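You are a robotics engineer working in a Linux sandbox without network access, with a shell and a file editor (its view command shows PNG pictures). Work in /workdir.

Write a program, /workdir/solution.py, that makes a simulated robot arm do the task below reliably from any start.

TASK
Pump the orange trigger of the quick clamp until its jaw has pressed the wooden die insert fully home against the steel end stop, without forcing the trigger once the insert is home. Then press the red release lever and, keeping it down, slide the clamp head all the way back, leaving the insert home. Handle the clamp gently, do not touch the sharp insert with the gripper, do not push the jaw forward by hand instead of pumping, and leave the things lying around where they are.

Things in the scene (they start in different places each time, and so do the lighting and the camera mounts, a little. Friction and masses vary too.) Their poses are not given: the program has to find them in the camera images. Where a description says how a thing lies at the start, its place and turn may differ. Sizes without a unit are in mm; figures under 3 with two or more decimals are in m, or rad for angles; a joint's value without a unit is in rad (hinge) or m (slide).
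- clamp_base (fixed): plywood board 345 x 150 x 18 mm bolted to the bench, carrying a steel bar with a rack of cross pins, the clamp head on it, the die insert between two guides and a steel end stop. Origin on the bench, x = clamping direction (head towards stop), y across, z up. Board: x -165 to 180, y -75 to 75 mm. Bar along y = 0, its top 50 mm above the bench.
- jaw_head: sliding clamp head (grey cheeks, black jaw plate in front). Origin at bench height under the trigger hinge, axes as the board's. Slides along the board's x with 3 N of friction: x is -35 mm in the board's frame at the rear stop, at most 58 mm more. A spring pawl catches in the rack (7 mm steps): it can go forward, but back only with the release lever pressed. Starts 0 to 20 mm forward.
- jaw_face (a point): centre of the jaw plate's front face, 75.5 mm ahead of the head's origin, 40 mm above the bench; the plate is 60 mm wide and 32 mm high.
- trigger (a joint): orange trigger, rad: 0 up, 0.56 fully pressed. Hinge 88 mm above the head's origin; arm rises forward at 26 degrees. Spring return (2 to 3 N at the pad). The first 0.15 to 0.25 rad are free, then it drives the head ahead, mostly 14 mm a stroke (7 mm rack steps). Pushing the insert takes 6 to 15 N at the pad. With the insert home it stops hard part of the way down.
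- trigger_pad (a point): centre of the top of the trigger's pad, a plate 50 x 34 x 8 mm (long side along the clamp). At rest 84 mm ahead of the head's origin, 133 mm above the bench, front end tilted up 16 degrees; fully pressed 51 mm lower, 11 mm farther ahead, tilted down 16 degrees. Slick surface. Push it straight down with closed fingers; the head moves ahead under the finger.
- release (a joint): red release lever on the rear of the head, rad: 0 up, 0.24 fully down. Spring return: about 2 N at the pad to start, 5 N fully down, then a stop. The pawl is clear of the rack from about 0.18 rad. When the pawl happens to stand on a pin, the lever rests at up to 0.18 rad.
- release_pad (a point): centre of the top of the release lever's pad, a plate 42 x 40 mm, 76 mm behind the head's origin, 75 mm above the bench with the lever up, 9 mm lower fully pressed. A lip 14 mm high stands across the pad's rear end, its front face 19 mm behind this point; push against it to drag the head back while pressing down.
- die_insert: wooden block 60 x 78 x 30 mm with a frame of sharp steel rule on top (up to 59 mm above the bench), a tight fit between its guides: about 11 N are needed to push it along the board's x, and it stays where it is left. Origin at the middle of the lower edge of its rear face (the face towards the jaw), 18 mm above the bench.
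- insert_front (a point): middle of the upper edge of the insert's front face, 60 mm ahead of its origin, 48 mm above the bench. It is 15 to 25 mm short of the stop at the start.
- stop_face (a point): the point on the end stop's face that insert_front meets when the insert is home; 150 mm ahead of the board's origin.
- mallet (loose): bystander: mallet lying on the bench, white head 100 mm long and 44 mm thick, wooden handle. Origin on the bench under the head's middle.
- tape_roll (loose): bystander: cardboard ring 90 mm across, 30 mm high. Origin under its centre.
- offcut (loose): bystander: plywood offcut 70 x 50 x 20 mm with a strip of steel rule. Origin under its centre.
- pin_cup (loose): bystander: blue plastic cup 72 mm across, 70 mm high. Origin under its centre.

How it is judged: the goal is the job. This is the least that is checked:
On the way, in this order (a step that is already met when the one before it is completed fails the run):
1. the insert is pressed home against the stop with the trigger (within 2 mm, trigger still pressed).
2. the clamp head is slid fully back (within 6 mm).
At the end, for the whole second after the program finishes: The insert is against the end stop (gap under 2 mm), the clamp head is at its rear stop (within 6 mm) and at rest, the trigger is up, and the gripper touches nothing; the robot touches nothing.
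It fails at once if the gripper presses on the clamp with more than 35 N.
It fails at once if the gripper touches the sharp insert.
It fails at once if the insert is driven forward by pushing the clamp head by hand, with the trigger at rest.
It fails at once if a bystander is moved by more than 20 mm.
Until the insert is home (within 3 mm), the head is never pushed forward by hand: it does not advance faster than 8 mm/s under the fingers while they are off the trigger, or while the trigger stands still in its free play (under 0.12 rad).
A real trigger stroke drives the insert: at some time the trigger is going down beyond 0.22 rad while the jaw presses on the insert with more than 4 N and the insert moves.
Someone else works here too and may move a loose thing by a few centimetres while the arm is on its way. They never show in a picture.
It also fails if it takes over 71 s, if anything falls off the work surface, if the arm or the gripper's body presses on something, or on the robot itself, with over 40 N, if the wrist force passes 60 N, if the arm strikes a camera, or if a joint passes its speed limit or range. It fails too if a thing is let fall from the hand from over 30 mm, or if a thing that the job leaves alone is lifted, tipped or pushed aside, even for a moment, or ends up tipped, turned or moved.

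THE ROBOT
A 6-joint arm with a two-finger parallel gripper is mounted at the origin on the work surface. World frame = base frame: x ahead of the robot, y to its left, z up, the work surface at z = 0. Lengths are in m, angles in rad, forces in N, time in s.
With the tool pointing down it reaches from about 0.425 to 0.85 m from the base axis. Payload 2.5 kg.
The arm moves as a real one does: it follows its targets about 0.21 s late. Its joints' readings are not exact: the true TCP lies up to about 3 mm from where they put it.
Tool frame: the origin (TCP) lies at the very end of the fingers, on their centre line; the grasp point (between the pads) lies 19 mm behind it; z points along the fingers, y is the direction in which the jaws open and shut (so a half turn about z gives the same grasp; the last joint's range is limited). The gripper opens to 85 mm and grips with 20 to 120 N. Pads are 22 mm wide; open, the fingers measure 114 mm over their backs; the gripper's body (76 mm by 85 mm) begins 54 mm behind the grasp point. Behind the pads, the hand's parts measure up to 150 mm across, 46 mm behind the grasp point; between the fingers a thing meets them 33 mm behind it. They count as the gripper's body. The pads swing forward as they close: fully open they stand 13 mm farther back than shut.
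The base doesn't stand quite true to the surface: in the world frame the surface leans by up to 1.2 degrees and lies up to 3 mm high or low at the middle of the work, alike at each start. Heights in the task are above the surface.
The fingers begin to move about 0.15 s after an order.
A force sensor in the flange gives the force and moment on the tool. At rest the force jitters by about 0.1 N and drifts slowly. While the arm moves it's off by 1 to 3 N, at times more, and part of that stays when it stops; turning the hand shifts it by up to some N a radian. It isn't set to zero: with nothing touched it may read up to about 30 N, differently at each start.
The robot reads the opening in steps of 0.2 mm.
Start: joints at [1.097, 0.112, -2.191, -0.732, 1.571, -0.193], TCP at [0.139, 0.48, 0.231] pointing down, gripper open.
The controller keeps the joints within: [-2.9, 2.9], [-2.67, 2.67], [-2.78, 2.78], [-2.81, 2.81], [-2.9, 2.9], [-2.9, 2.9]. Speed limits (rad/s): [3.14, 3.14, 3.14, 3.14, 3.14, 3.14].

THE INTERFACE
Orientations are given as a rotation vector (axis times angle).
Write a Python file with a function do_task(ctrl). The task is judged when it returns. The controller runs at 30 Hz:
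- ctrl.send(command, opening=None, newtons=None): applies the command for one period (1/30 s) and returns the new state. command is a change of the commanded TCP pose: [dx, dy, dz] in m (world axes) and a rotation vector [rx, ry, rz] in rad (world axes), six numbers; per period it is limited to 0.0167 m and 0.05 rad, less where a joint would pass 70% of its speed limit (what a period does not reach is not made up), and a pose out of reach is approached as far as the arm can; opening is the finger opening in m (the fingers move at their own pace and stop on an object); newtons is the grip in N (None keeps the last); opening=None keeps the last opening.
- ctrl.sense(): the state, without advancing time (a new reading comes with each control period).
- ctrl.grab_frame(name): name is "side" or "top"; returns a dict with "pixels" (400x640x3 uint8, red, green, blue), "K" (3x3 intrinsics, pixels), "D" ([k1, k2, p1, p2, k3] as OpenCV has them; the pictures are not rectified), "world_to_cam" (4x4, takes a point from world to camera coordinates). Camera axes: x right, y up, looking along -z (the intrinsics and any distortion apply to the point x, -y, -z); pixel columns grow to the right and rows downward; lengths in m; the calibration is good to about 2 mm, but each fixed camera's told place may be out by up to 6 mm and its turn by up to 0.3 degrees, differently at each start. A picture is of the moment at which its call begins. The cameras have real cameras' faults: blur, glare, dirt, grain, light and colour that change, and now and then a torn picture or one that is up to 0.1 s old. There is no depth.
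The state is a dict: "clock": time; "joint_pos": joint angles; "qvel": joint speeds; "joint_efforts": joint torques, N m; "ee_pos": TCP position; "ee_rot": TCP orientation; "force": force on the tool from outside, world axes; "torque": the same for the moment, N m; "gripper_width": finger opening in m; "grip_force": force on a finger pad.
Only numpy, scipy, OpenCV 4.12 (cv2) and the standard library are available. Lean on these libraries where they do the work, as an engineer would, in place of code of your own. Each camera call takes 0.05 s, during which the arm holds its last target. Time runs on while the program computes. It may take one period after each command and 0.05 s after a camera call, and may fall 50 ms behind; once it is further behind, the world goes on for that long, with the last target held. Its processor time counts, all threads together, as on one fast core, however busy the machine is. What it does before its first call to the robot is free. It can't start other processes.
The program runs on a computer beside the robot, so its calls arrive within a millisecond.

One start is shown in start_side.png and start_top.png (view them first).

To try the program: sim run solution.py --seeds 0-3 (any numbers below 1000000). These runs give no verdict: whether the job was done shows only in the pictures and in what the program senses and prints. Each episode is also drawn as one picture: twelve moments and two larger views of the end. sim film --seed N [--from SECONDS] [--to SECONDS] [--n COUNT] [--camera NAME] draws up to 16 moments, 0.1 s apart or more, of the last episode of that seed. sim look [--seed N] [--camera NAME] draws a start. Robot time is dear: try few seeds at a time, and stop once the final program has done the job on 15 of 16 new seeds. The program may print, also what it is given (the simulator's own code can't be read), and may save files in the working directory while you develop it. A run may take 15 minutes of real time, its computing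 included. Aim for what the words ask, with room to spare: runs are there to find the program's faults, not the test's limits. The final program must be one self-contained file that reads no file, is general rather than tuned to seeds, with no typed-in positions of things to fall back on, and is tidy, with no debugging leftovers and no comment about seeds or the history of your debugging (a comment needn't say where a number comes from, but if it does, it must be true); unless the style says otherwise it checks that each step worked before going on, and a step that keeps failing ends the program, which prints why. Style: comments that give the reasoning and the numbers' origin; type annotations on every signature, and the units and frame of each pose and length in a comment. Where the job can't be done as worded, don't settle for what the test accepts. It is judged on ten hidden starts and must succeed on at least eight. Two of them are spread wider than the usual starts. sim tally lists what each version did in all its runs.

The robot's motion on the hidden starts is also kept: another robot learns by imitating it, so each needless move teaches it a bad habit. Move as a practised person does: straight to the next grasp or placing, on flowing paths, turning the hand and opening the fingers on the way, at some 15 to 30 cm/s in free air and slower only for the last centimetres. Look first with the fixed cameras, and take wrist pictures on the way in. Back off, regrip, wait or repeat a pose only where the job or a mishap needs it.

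View /workdir/start_side.png

View /workdir/start_top.png

```bash
cd /workdir; ls -la; sim --help; nproc; python3 -c "import cv2,scipy,numpy;print(cv2.__version__,scipy.__version__,numpy.__version__)"; python3 --version
```

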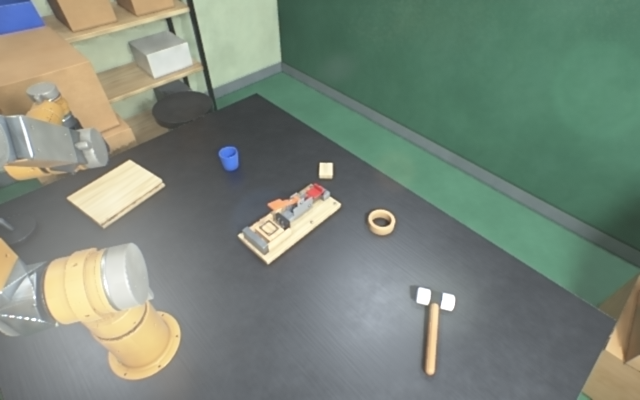

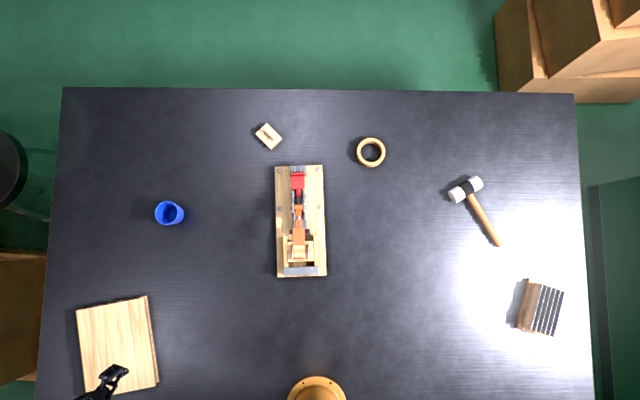

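```text
total 528
drwxr-xr-x  3 agent agent   4096 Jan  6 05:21 .
drwxr-xr-x 23 root  root    4096 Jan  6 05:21 ..
drwxr-xr-x  2 agent agent   4096 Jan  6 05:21 pics
-rw-r--r--  1 agent agent 265289 Jan  1  1970 start_side.png
-rw-r--r--  1 agent agent 259639 Jan  1  1970 start_top.png
usage: sim [-h] {run,look,film,tally} ...

positional arguments:
  {run,look,film,tally}

options:
  -h, --help            show this help message and exit
4
4.12.0 1.16.1 2.3.5
Python 3.13.15
```

```bash
cd /workdir; ls pics; sim run --help; sim look --help; sim film --help; sim tally; python3 -c "
import cv2,numpy as np
a=cv2.imread('start_top.png')[150:290,230:370];b=cv2.imread('start_side.png')[150:290,220:360]
cv2.imwrite('z.png',np.hstack([cv2.resize(x,None,fx=6,fy=6,interpolation=cv2.INTER_CUBIC) for x in (a,b)]))"
```

View /workdir/z.png

```text
usage: sim run [-h] [--seeds SEEDS] [--film] program

positional arguments:
  program

options:
  -h, --help     show this help message and exit
  --seeds SEEDS
  --film
usage: sim look [-h] [--seed SEED] [--camera CAMERA]

options:
  -h, --help       show this help message and exit
  --seed SEED
  --camera CAMERA
usage: sim film [-h] [--seed SEED] [--from START] [--to STOP] [--n N]
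                [--camera CAMERA]

options:
  -h, --help       show this help message and exit
  --seed SEED
  --from START
  --to STOP
  --n N
  --camera CAMERA
no runs yet
```

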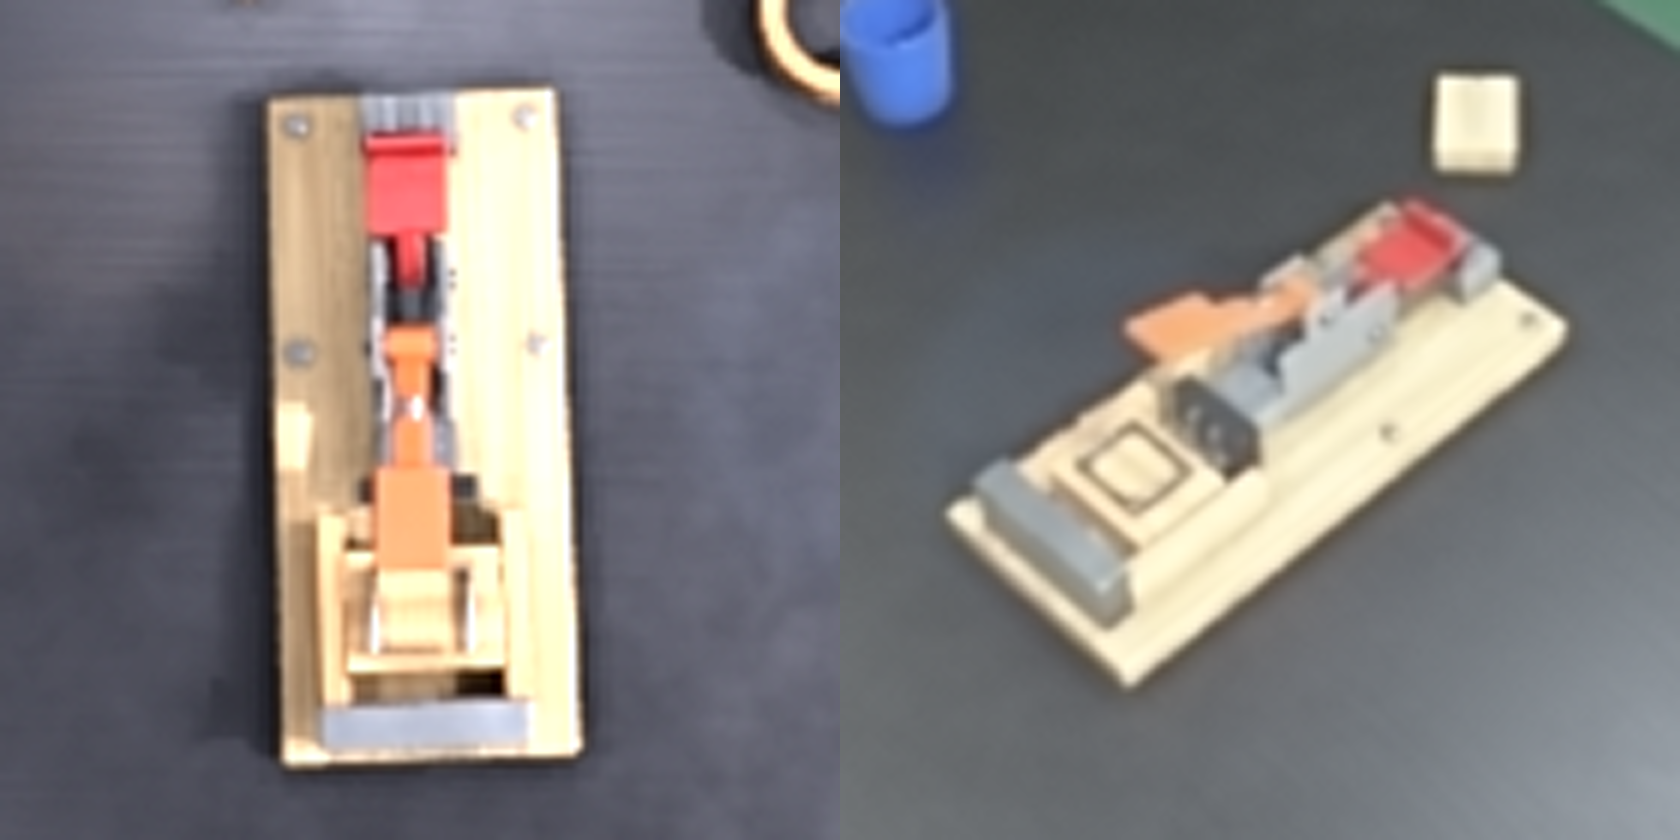

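```bash
cd /workdir; mkdir -p data; cat > grab.py <<'E'
import numpy as np, pickle, time, os
def do_task(ctrl):
    s=ctrl.sense()
    fr={n:[ctrl.grab_frame(n) for _ in range(3)] for n in ("top","side")}
    print({k:np.round(v,4) for k,v in s.items()})
    for n in fr: print(n, fr[n][0]["K"].round(1).tolist(), np.round(fr[n][0]["D"],4), np.linalg.inv(fr[n][0]["world_to_cam"]).round(4).tolist())
    fn="/workdir/data/g_%d.pkl"%time.time_ns()
    print(fn)
    pickle.dump((s,fr),open(fn,"wb"))
E
time sim run grab.py --seeds 0-7; ls data pics
```

```text
seed 0: ran (1.6 s)
  peaks (forces smoothed over 0.04 s; joint_speed as a share of its limit): {'wrist_N': 0.02, 'joint_speed': 0.0}
  printed:
    {'clock': np.float64(0.0), 'joint_pos': array([ 1.0975,  0.1163, -2.1911, -0.7272,  1.5708, -0.1925]), 'qvel': array([ 0.0011, -0.0007, -0.002 , -0.0012, -0.0019, -0.0001]), 'joint_efforts': array([-2.89400e-01, -2.50966e+01,  2.25787e+01, -5.84530e+00,
            7.30000e-03,  5.90000e-03]), 'ee_pos': array([0.1379, 0.4791, 0.2279]), 'ee_rot': array([ 2.5071,  1.8863, -0.0133]), 'force': array([  5.3779,   9.7883, -16.3604]), 'torque': array([ 0.2549, -0.3235, -0.1084]), 'grip_force': np.float64(0.0), 'gripper_width': np.float64(0.0853)}
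    top [[390.3, 0.0, 325.4], [0.0, 389.7, 200.3], [0.0, 0.0, 1.0]] [-0.0514  0.0587 -0.0005  0.0008 -0.0193] [[-0.0072, 0.9902, -0.1397, 0.48], [-0.9998, -0.0045, 0.0197, 0.0031], [0.0189, 0.1398, 0.99, 1.23], [0.0, 0.0, 0.0, 1.0]]
    side [[366.3, 0.0, 319.5], [0.0, 366.3, 199.5], [0.0, 0.0, 1.0]] [-0.05  0.06  0.    0.    0.  ] [[0.7357, 0.4791, -0.4788, 0.0732], [-0.6772, 0.5325, -0.5078, -0.62], [0.0117, 0.6978, 0.7162, 0.9457], [0.0, 0.0, 0.0, 1.0]]
    /workdir/data/g_1799212918756333161.pkl
seed 1: ran (1.6 s)
  peaks (forces smoothed over 0.04 s; joint_speed as a share of its limit): {'wrist_N': 0.02, 'joint_speed': 0.0}
  printed:
    {'clock': np.float64(0.0), 'joint_pos': array([ 1.0976,  0.1163, -2.1911, -0.7272,  1.5708, -0.1925]), 'qvel': array([-0.0006,  0.0005, -0.0017, -0.0003,  0.0027,  0.002 ]), 'joint_efforts': array([-2.86200e-01, -2.51159e+01,  2.25859e+01, -5.84310e+00,
            2.35000e-02,  1.37000e-02]), 'ee_pos': array([0.1378, 0.4791, 0.2279]), 'ee_rot': array([ 2.5071,  1.8863, -0.0133]), 'force': array([ 1.3062, -9.7222, -4.2293]), 'torque': array([-0.0981,  0.0393, -0.1001]), 'grip_force': np.float64(0.0), 'gripper_width': np.float64(0.0853)}
    top [[390.3, 0.0, 325.4], [0.0, 389.7, 200.3], [0.0, 0.0, 1.0]] [-0.0514  0.0587 -0.0005  0.0008 -0.0193] [[-0.0199, 0.9887, -0.1485, 0.4627], [-0.9997, -0.0177, 0.0161, 0.014], [0.0133, 0.1488, 0.9888, 1.251], [0.0, 0.0, 0.0, 1.0]]
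    side [[366.3, 0.0, 319.5], [0.0, 366.3, 199.5], [0.0, 0.0, 1.0]] [-0.05  0.06  0.    0.    0.  ] [[0.7179, 0.51, -0.4739, 0.0729], [-0.696, 0.5137, -0.5017, -0.6055], [-0.0124, 0.69, 0.7237, 0.9599], [0.0, 0.0, 0.0, 1.0]]
    /workdir/data/g_1799212918873535944.pkl
seed 2: ran (1.6 s)
  peaks (forces smoothed over 0.04 s; joint_speed as a share of its limit): {'wrist_N': 0.02, 'joint_speed': 0.0}
  printed:
    {'clock': np.float64(0.0), 'joint_pos': array([ 1.0976,  0.1163, -2.1911, -0.7272,  1.5708, -0.1925]), 'qvel': array([-0.0009, -0.001 ,  0.0019,  0.0006,  0.0015, -0.0018]), 'joint_efforts': array([-2.89300e-01, -2.51289e+01,  2.25781e+01, -5.84560e+00,
            8.60000e-03, -1.06000e-02]), 'ee_pos': array([0.1378, 0.4791, 0.2279]), 'ee_rot': array([ 2.507 ,  1.8863, -0.0133]), 'force': array([ -0.407 ,  -3.3835, -14.1441]), 'torque': array([ 0.1055,  0.2011, -0.0493]), 'grip_force': np.float64(0.0), 'gripper_width': np.float64(0.0853)}
    top [[390.3, 0.0, 325.4], [0.0, 389.7, 200.3], [0.0, 0.0, 1.0]] [-0.0514  0.0587 -0.0005  0.0008 -0.0193] [[0.0147, 0.9895, -0.144, 0.4741], [-0.9989, 0.0209, 0.0414, 0.0311], [0.044, 0.1432, 0.9887, 1.256], [0.0, 0.0, 0.0, 1.0]]
    side [[366.3, 0.0, 319.5], [0.0, 366.3, 199.5], [0.0, 0.0, 1.0]] [-0.05  0.06  0.    0.    0.  ] [[0.7158, 0.5031, -0.4843, 0.0693], [-0.6982, 0.5305, -0.4808, -0.6012], [0.0151, 0.6823, 0.7309, 0.9816], [0.0, 0.0, 0.0, 1.0]]
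    /workdir/data/g_1799212918748966442.pkl
seed 3: ran (1.6 s)
  peaks (forces smoothed over 0.04 s; joint_speed as a share of its limit): {'wrist_N': 0.02, 'joint_speed': 0.0}
  printed:
    {'clock': np.float64(0.0), 'joint_pos': array([ 1.0976,  0.1163, -2.1911, -0.7272,  1.5708, -0.1925]), 'qvel': array([-0.0012,  0.0013,  0.0006,  0.0011, -0.0004, -0.0013]), 'joint_efforts': array([-3.01600e-01, -2.51506e+01,  2.25748e+01, -5.82910e+00,
            1.56000e-02, -2.10000e-03]), 'ee_pos': array([0.1378, 0.4791, 0.2279]), 'ee_rot': array([ 2.5071,  1.8863, -0.0134]), 'force': array([4.7389, 0.2486, 0.9653]), 'torque': array([ 0.    , -0.063 , -0.0254]), 'grip_force': np.float64(0.0), 'gripper_width': np.float64(0.0853)}
    top [[390.3, 0.0, 325.4], [0.0, 389.7, 200.3], [0.0, 0.0, 1.0]] [-0.0514  0.0587 -0.0005  0.0008 -0.0193] [[0.0233, 0.9932, -0.1138, 0.4872], [-0.9997, 0.0242, 0.0068, 0.0143], [0.0095, 0.1136, 0.9935, 1.2571], [0.0, 0.0, 0.0, 1.0]]
    side [[366.3, 0.0, 319.5], [0.0, 366.3, 199.5], [0.0, 0.0, 1.0]] [-0.05  0.06  0.    0.    0.  ] [[0.7183, 0.4902, -0.4937, 0.0527], [-0.6955, 0.5238, -0.4918, -0.5962], [0.0175, 0.6966, 0.7172, 0.9461], [0.0, 0.0, 0.0, 1.0]]
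    /workdir/data/g_1799212918732204453.pkl
seed 4: ran (1.6 s)
  peaks (forces smoothed over 0.04 s; joint_speed as a share of its limit): {'wrist_N': 0.02, 'joint_speed': 0.0}
  printed:
    {'clock': np.float64(0.0), 'joint_pos': array([ 1.0976,  0.1163, -2.1911, -0.7271,  1.5708, -0.1925]), 'qvel': array([-0.0004,  0.0006, -0.0003, -0.0013, -0.001 ,  0.0005]), 'joint_efforts': array([-2.91900e-01, -2.51403e+01,  2.25747e+01, -5.83980e+00,
           -4.50000e-03, -8.00000e-03]), 'ee_pos': array([0.1378, 0.4791, 0.2279]), 'ee_rot': array([ 2.5071,  1.8863, -0.0134]), 'force': array([-12.0976,  -1.2553,  -3.5194]), 'torque': array([ 0.0027,  0.377 , -0.1232]), 'grip_force': np.float64(0.0), 'gripper_width': np.float64(0.0853)}
    top [[390.3, 0.0, 325.4], [0.0, 389.7, 200.3], [0.0, 0.0, 1.0]] [-0.0514  0.0587 -0.0005  0.0008 -0.0193] [[0.0119, 0.9885, -0.1505, 0.4637], [-0.9999, 0.0122, 0.0012, 0.001], [0.003, 0.1504, 0.9886, 1.2546], [0.0, 0.0, 0.0, 1.0]]
    side [[366.3, 0.0, 319.5], [0.0, 366.3, 199.5], [0.0, 0.0, 1.0]] [-0.05  0.06  0.    0.    0.  ] [[0.7606, 0.4735, -0.4442, 0.0886], [-0.6492, 0.5597, -0.515, -0.6323], [0.0047, 0.6801, 0.7331, 0.9748], [0.0, 0.0, 0.0, 1.0]]
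    /workdir/data/g_1799212923234982194.pkl
seed 5: ran (1.6 s)
  peaks (forces smoothed over 0.04 s; joint_speed as a share of its limit): {'wrist_N': 0.02, 'joint_speed': 0.0}
  printed:
    {'clock': np.float64(0.0), 'joint_pos': array([ 1.0976,  0.1163, -2.1911, -0.7272,  1.5708, -0.1925]), 'qvel': array([ 0.0005,  0.0026, -0.0008, -0.0023,  0.0008, -0.0001]), 'joint_efforts': array([-2.90400e-01, -2.51672e+01,  2.25600e+01, -5.83300e+00,
           -8.50000e-03,  6.90000e-03]), 'ee_pos': array([0.1378, 0.4791, 0.2279]), 'ee_rot': array([ 2.5071,  1.8863, -0.0133]), 'force': array([  2.0119, -11.4301,  -2.3173]), 'torque': array([-0.6799, -0.2182,  0.4715]), 'grip_force': np.float64(0.0), 'gripper_width': np.float64(0.0853)}
    top [[390.3, 0.0, 325.4], [0.0, 389.7, 200.3], [0.0, 0.0, 1.0]] [-0.0514  0.0587 -0.0005  0.0008 -0.0193] [[-0.0159, 0.9907, -0.1353, 0.4725], [-0.9993, -0.0112, 0.0358, 0.0257], [0.0339, 0.1358, 0.9902, 1.2418], [0.0, 0.0, 0.0, 1.0]]
    side [[366.3, 0.0, 319.5], [0.0, 366.3, 199.5], [0.0, 0.0, 1.0]] [-0.05  0.06  0.    0.    0.  ] [[0.7108, 0.5075, -0.4869, 0.0559], [-0.7032, 0.5001, -0.5053, -0.6087], [-0.013, 0.7017, 0.7124, 0.9655], [0.0, 0.0, 0.0, 1.0]]
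    /workdir/data/g_1799212923533946877.pkl
seed 6: ran (1.6 s)
  peaks (forces smoothed over 0.04 s; joint_speed as a share of its limit): {'wrist_N': 0.02, 'joint_speed': 0.0}
  printed:
    {'clock': np.float64(0.0), 'joint_pos': array([ 1.0975,  0.1163, -2.1911, -0.7272,  1.5708, -0.1925]), 'qvel': array([-0.0014,  0.0021,  0.0005, -0.0015, -0.0007,  0.0007]), 'joint_efforts': array([-2.96500e-01, -2.51418e+01,  2.25771e+01, -5.82600e+00,
            2.27000e-02,  6.60000e-03]), 'ee_pos': array([0.1379, 0.4791, 0.2279]), 'ee_rot': array([ 2.5071,  1.8862, -0.0133]), 'force': array([-4.8832, 13.1997,  1.4241]), 'torque': array([0.349 , 0.1041, 0.1382]), 'grip_force': np.float64(0.0), 'gripper_width': np.float64(0.0853)}
    top [[390.3, 0.0, 325.4], [0.0, 389.7, 200.3], [0.0, 0.0, 1.0]] [-0.0514  0.0587 -0.0005  0.0008 -0.0193] [[0.0127, 0.9922, -0.1237, 0.4997], [-0.9997, 0.0151, 0.0183, -0.0002], [0.0201, 0.1234, 0.9922, 1.2445], [0.0, 0.0, 0.0, 1.0]]
    side [[366.3, 0.0, 319.5], [0.0, 366.3, 199.5], [0.0, 0.0, 1.0]] [-0.05  0.06  0.    0.    0.  ] [[0.7527, 0.456, -0.4749, 0.0734], [-0.6578, 0.5522, -0.5123, -0.6192], [0.0286, 0.698, 0.7156, 0.9589], [0.0, 0.0, 0.0, 1.0]]
    /workdir/data/g_1799212923284729691.pkl
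seed 7: ran (1.6 s)
  peaks (forces smoothed over 0.04 s; joint_speed as a share of its limit): {'wrist_N': 0.02, 'joint_speed': 0.0}
  printed:
    {'clock': np.float64(0.0), 'joint_pos': array([ 1.0975,  0.1163, -2.1911, -0.7272,  1.5708, -0.1925]), 'qvel': array([-0.0011,  0.0002,  0.0005, -0.    ,  0.0021, -0.0014]), 'joint_efforts': array([-2.92300e-01, -2.51252e+01,  2.25652e+01, -5.81190e+00,
           -2.70000e-03, -2.04000e-02]), 'ee_pos': array([0.1379, 0.4791, 0.2279]), 'ee_rot': array([ 2.5071,  1.8863, -0.0133]), 'force': array([ 2.8084, -9.2377,  0.9577]), 'torque': array([-0.1892, -0.0632,  0.009 ]), 'grip_force': np.float64(0.0), 'gripper_width': np.float64(0.0853)}
    top [[390.3, 0.0, 325.4], [0.0, 389.7, 200.3], [0.0, 0.0, 1.0]] [-0.0514  0.0587 -0.0005  0.0008 -0.0193] [[0.0296, 0.9879, -0.1521, 0.4593], [-0.9996, 0.0299, -0.0001, 0.0043], [0.0045, 0.1521, 0.9884, 1.2352], [0.0, 0.0, 0.0, 1.0]]
    side [[366.3, 0.0, 319.5], [0.0, 366.3, 199.5], [0.0, 0.0, 1.0]] [-0.05  0.06  0.    0.    0.  ] [[0.731, 0.5002, -0.4641, 0.0549], [-0.6822, 0.5213, -0.5126, -0.6239], [-0.0145, 0.6914, 0.7224, 0.9663], [0.0, 0.0, 0.0, 1.0]]
    /workdir/data/g_1799212923532304987.pkl
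8 run
data:
g_1799212918732204453.pkl
g_1799212918748966442.pkl
g_1799212918756333161.pkl
g_1799212918873535944.pkl
g_1799212923234982194.pkl
g_1799212923284729691.pkl
g_1799212923532304987.pkl
g_1799212923533946877.pkl

pics:

real	0m9.968s
user	0m0.025s
sys	0m0.004s
```

```bash
cd /workdir; cat > mont.py <<'E'
import pickle,glob,cv2,numpy as np
fs=sorted(glob.glob('data/g_*.pkl'))
for n in ('top','side'):
    ims=[pickle.load(open(f,'rb'))[1][n][0]['pixels'][...,::-1] for f in fs]
    ims+= [ims[0]*0]*(-len(ims)%3)
    cv2.imwrite(f'm_{n}.png',np.vstack([np.hstack(ims[i:i+3]) for i in range(0,len(ims),3)]))
E
python3 mont.py; ls -R pics . | head -40
```

View /workdir/m_top.png

View /workdir/m_side.png

```text
.:
data
grab.py
m_side.png
m_top.png
mont.py
pics
start_side.png
start_top.png
z.png

./data:
g_1799212918732204453.pkl
g_1799212918748966442.pkl
g_1799212918756333161.pkl
g_1799212918873535944.pkl
g_1799212923234982194.pkl
g_1799212923284729691.pkl
g_1799212923532304987.pkl
g_1799212923533946877.pkl

./pics:

pics:
```

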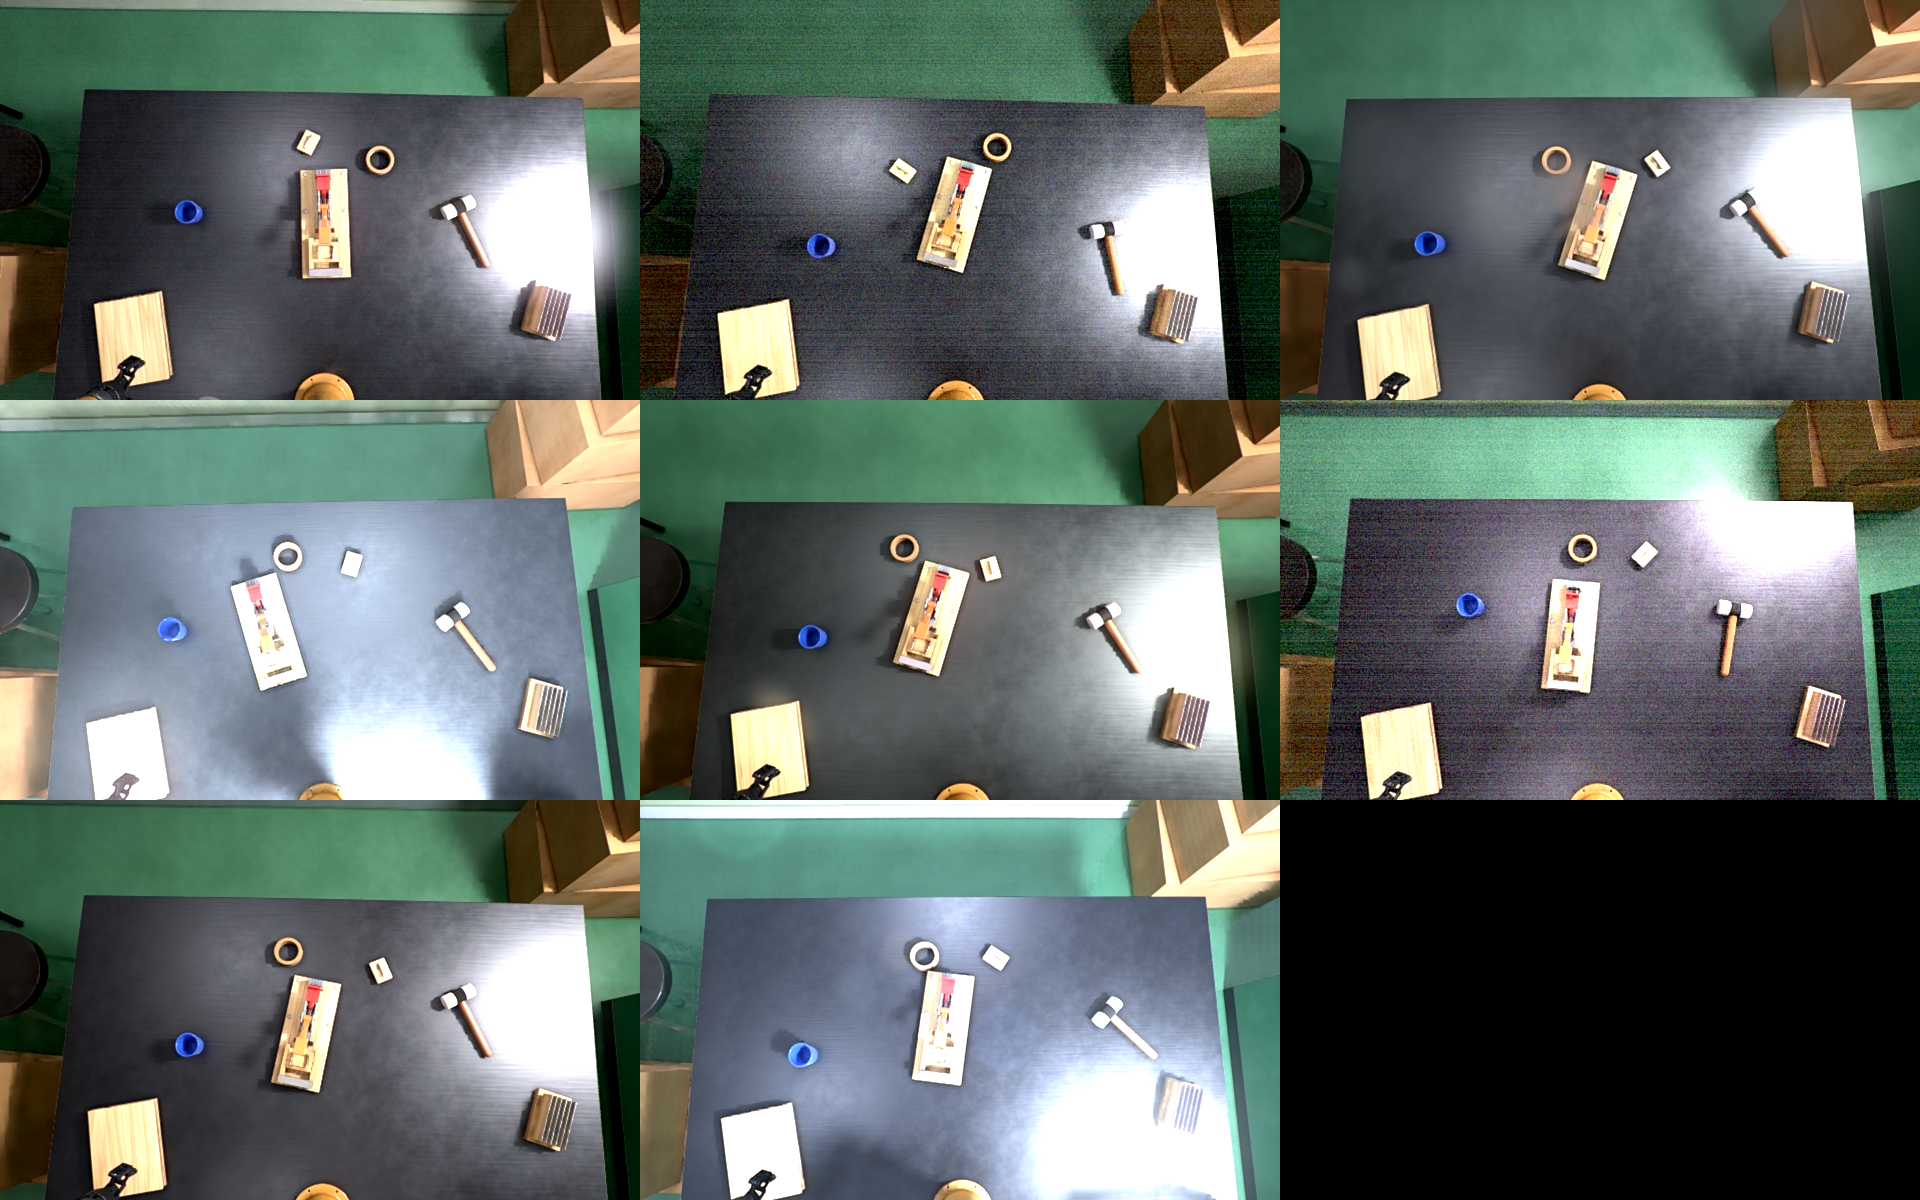

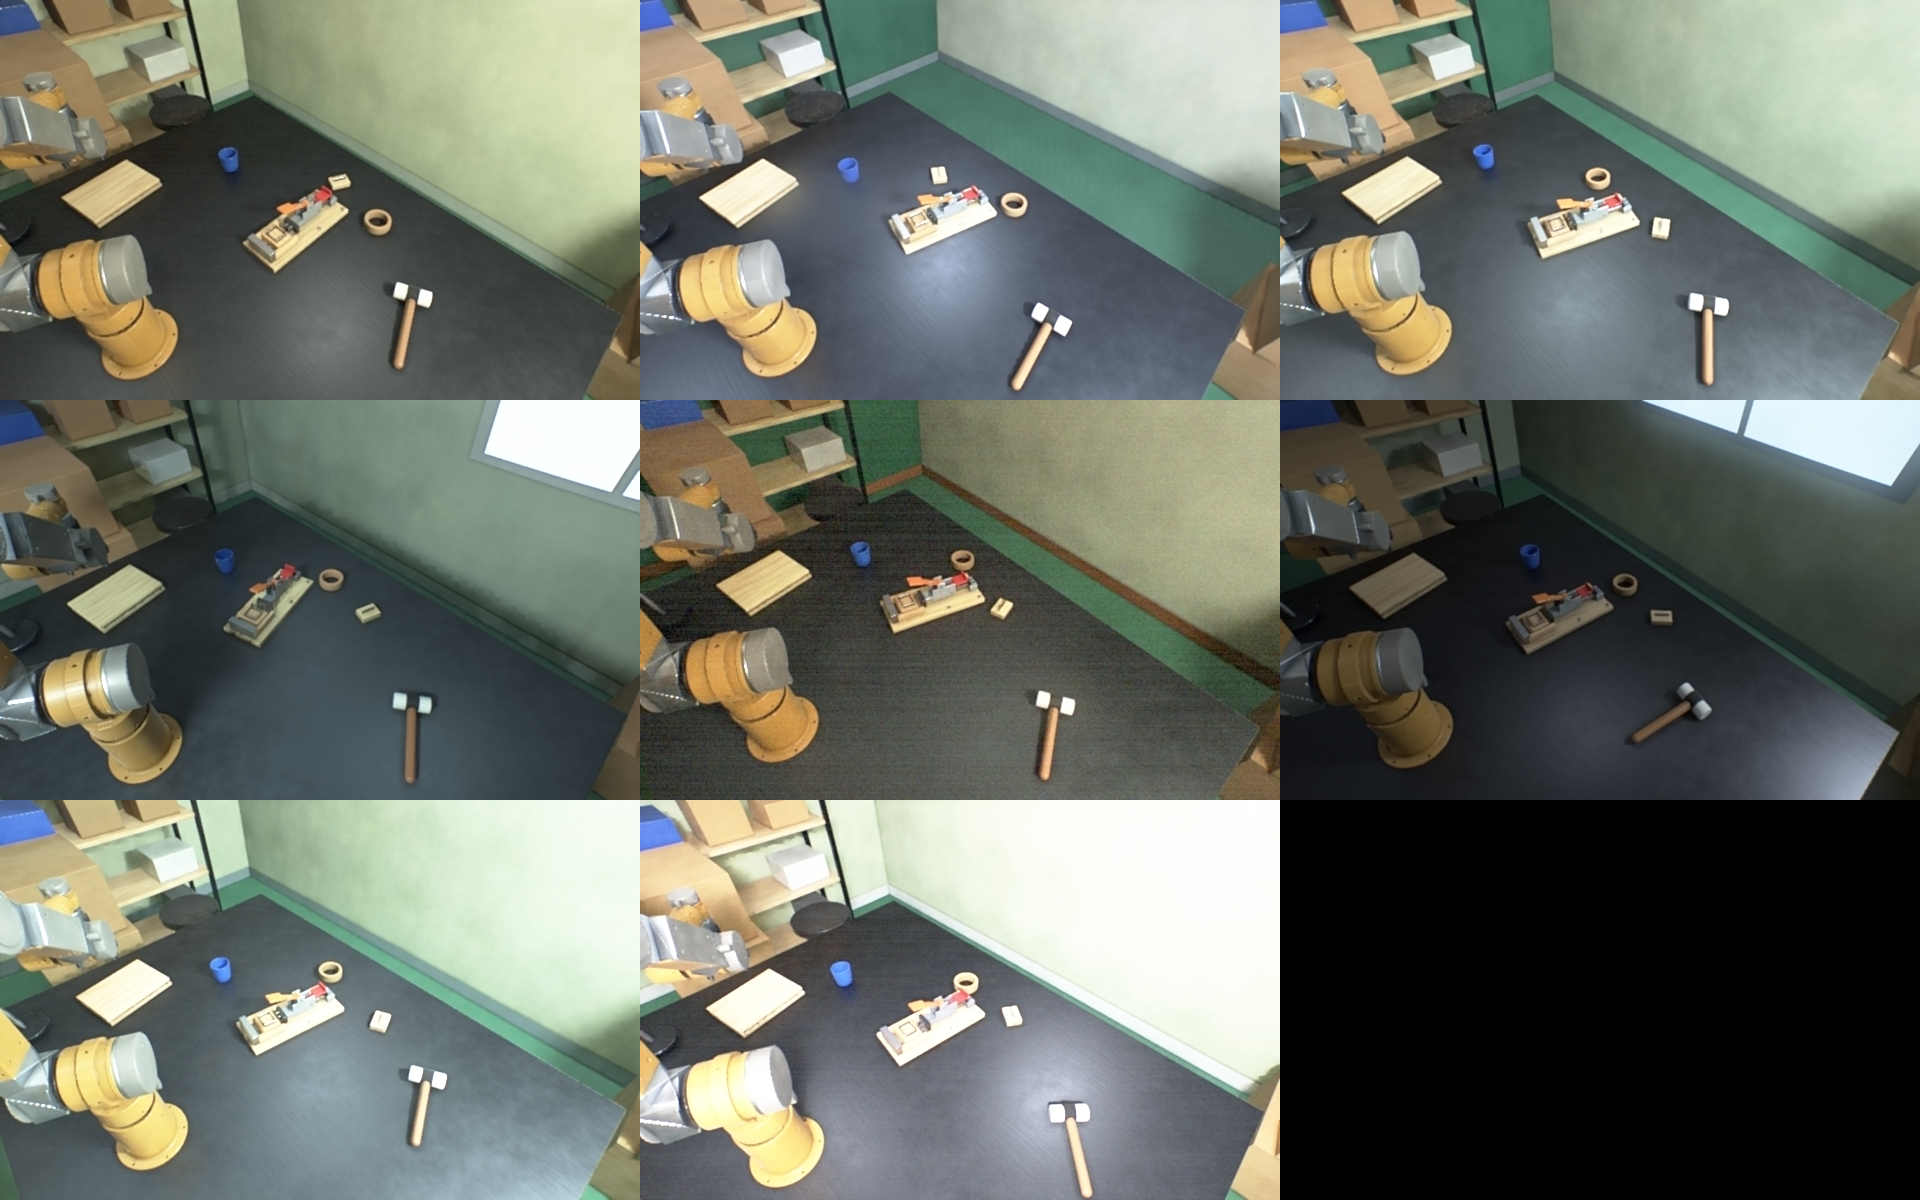

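```bash
cd /workdir; cat > mont2.py <<'E'
import pickle,glob,cv2,numpy as np
fs=sorted(glob.glob('data/g_*.pkl'))
for n,(y0,y1,x0,x1) in (('top',(140,300,220,370)),('side',(150,280,215,365))):
    ims=[cv2.resize(np.mean([q['pixels'] for q in pickle.load(open(f,'rb'))[1][n]],0).astype(np.uint8)[y0:y1,x0:x1,::-1],None,fx=3.3,fy=3.3,interpolation=cv2.INTER_CUBIC) for f in fs]
    ims+= [ims[0]*0]*(-len(ims)%4)
    cv2.imwrite(f'm_{n}.png',np.vstack([np.hstack(ims[i:i+4]) for i in range(0,len(ims),4)]))
E
python3 mont2.py; sim look --seed 0 --camera foo; sim look --seed 0; sim film --seed 0 --camera foo; ls pics
```

View /workdir/m_top.png

View /workdir/m_side.png

```text
picture: /workdir/pics/look_2.png
look_2.png
refused: cameras: side, top
refused: cameras: side, top
```

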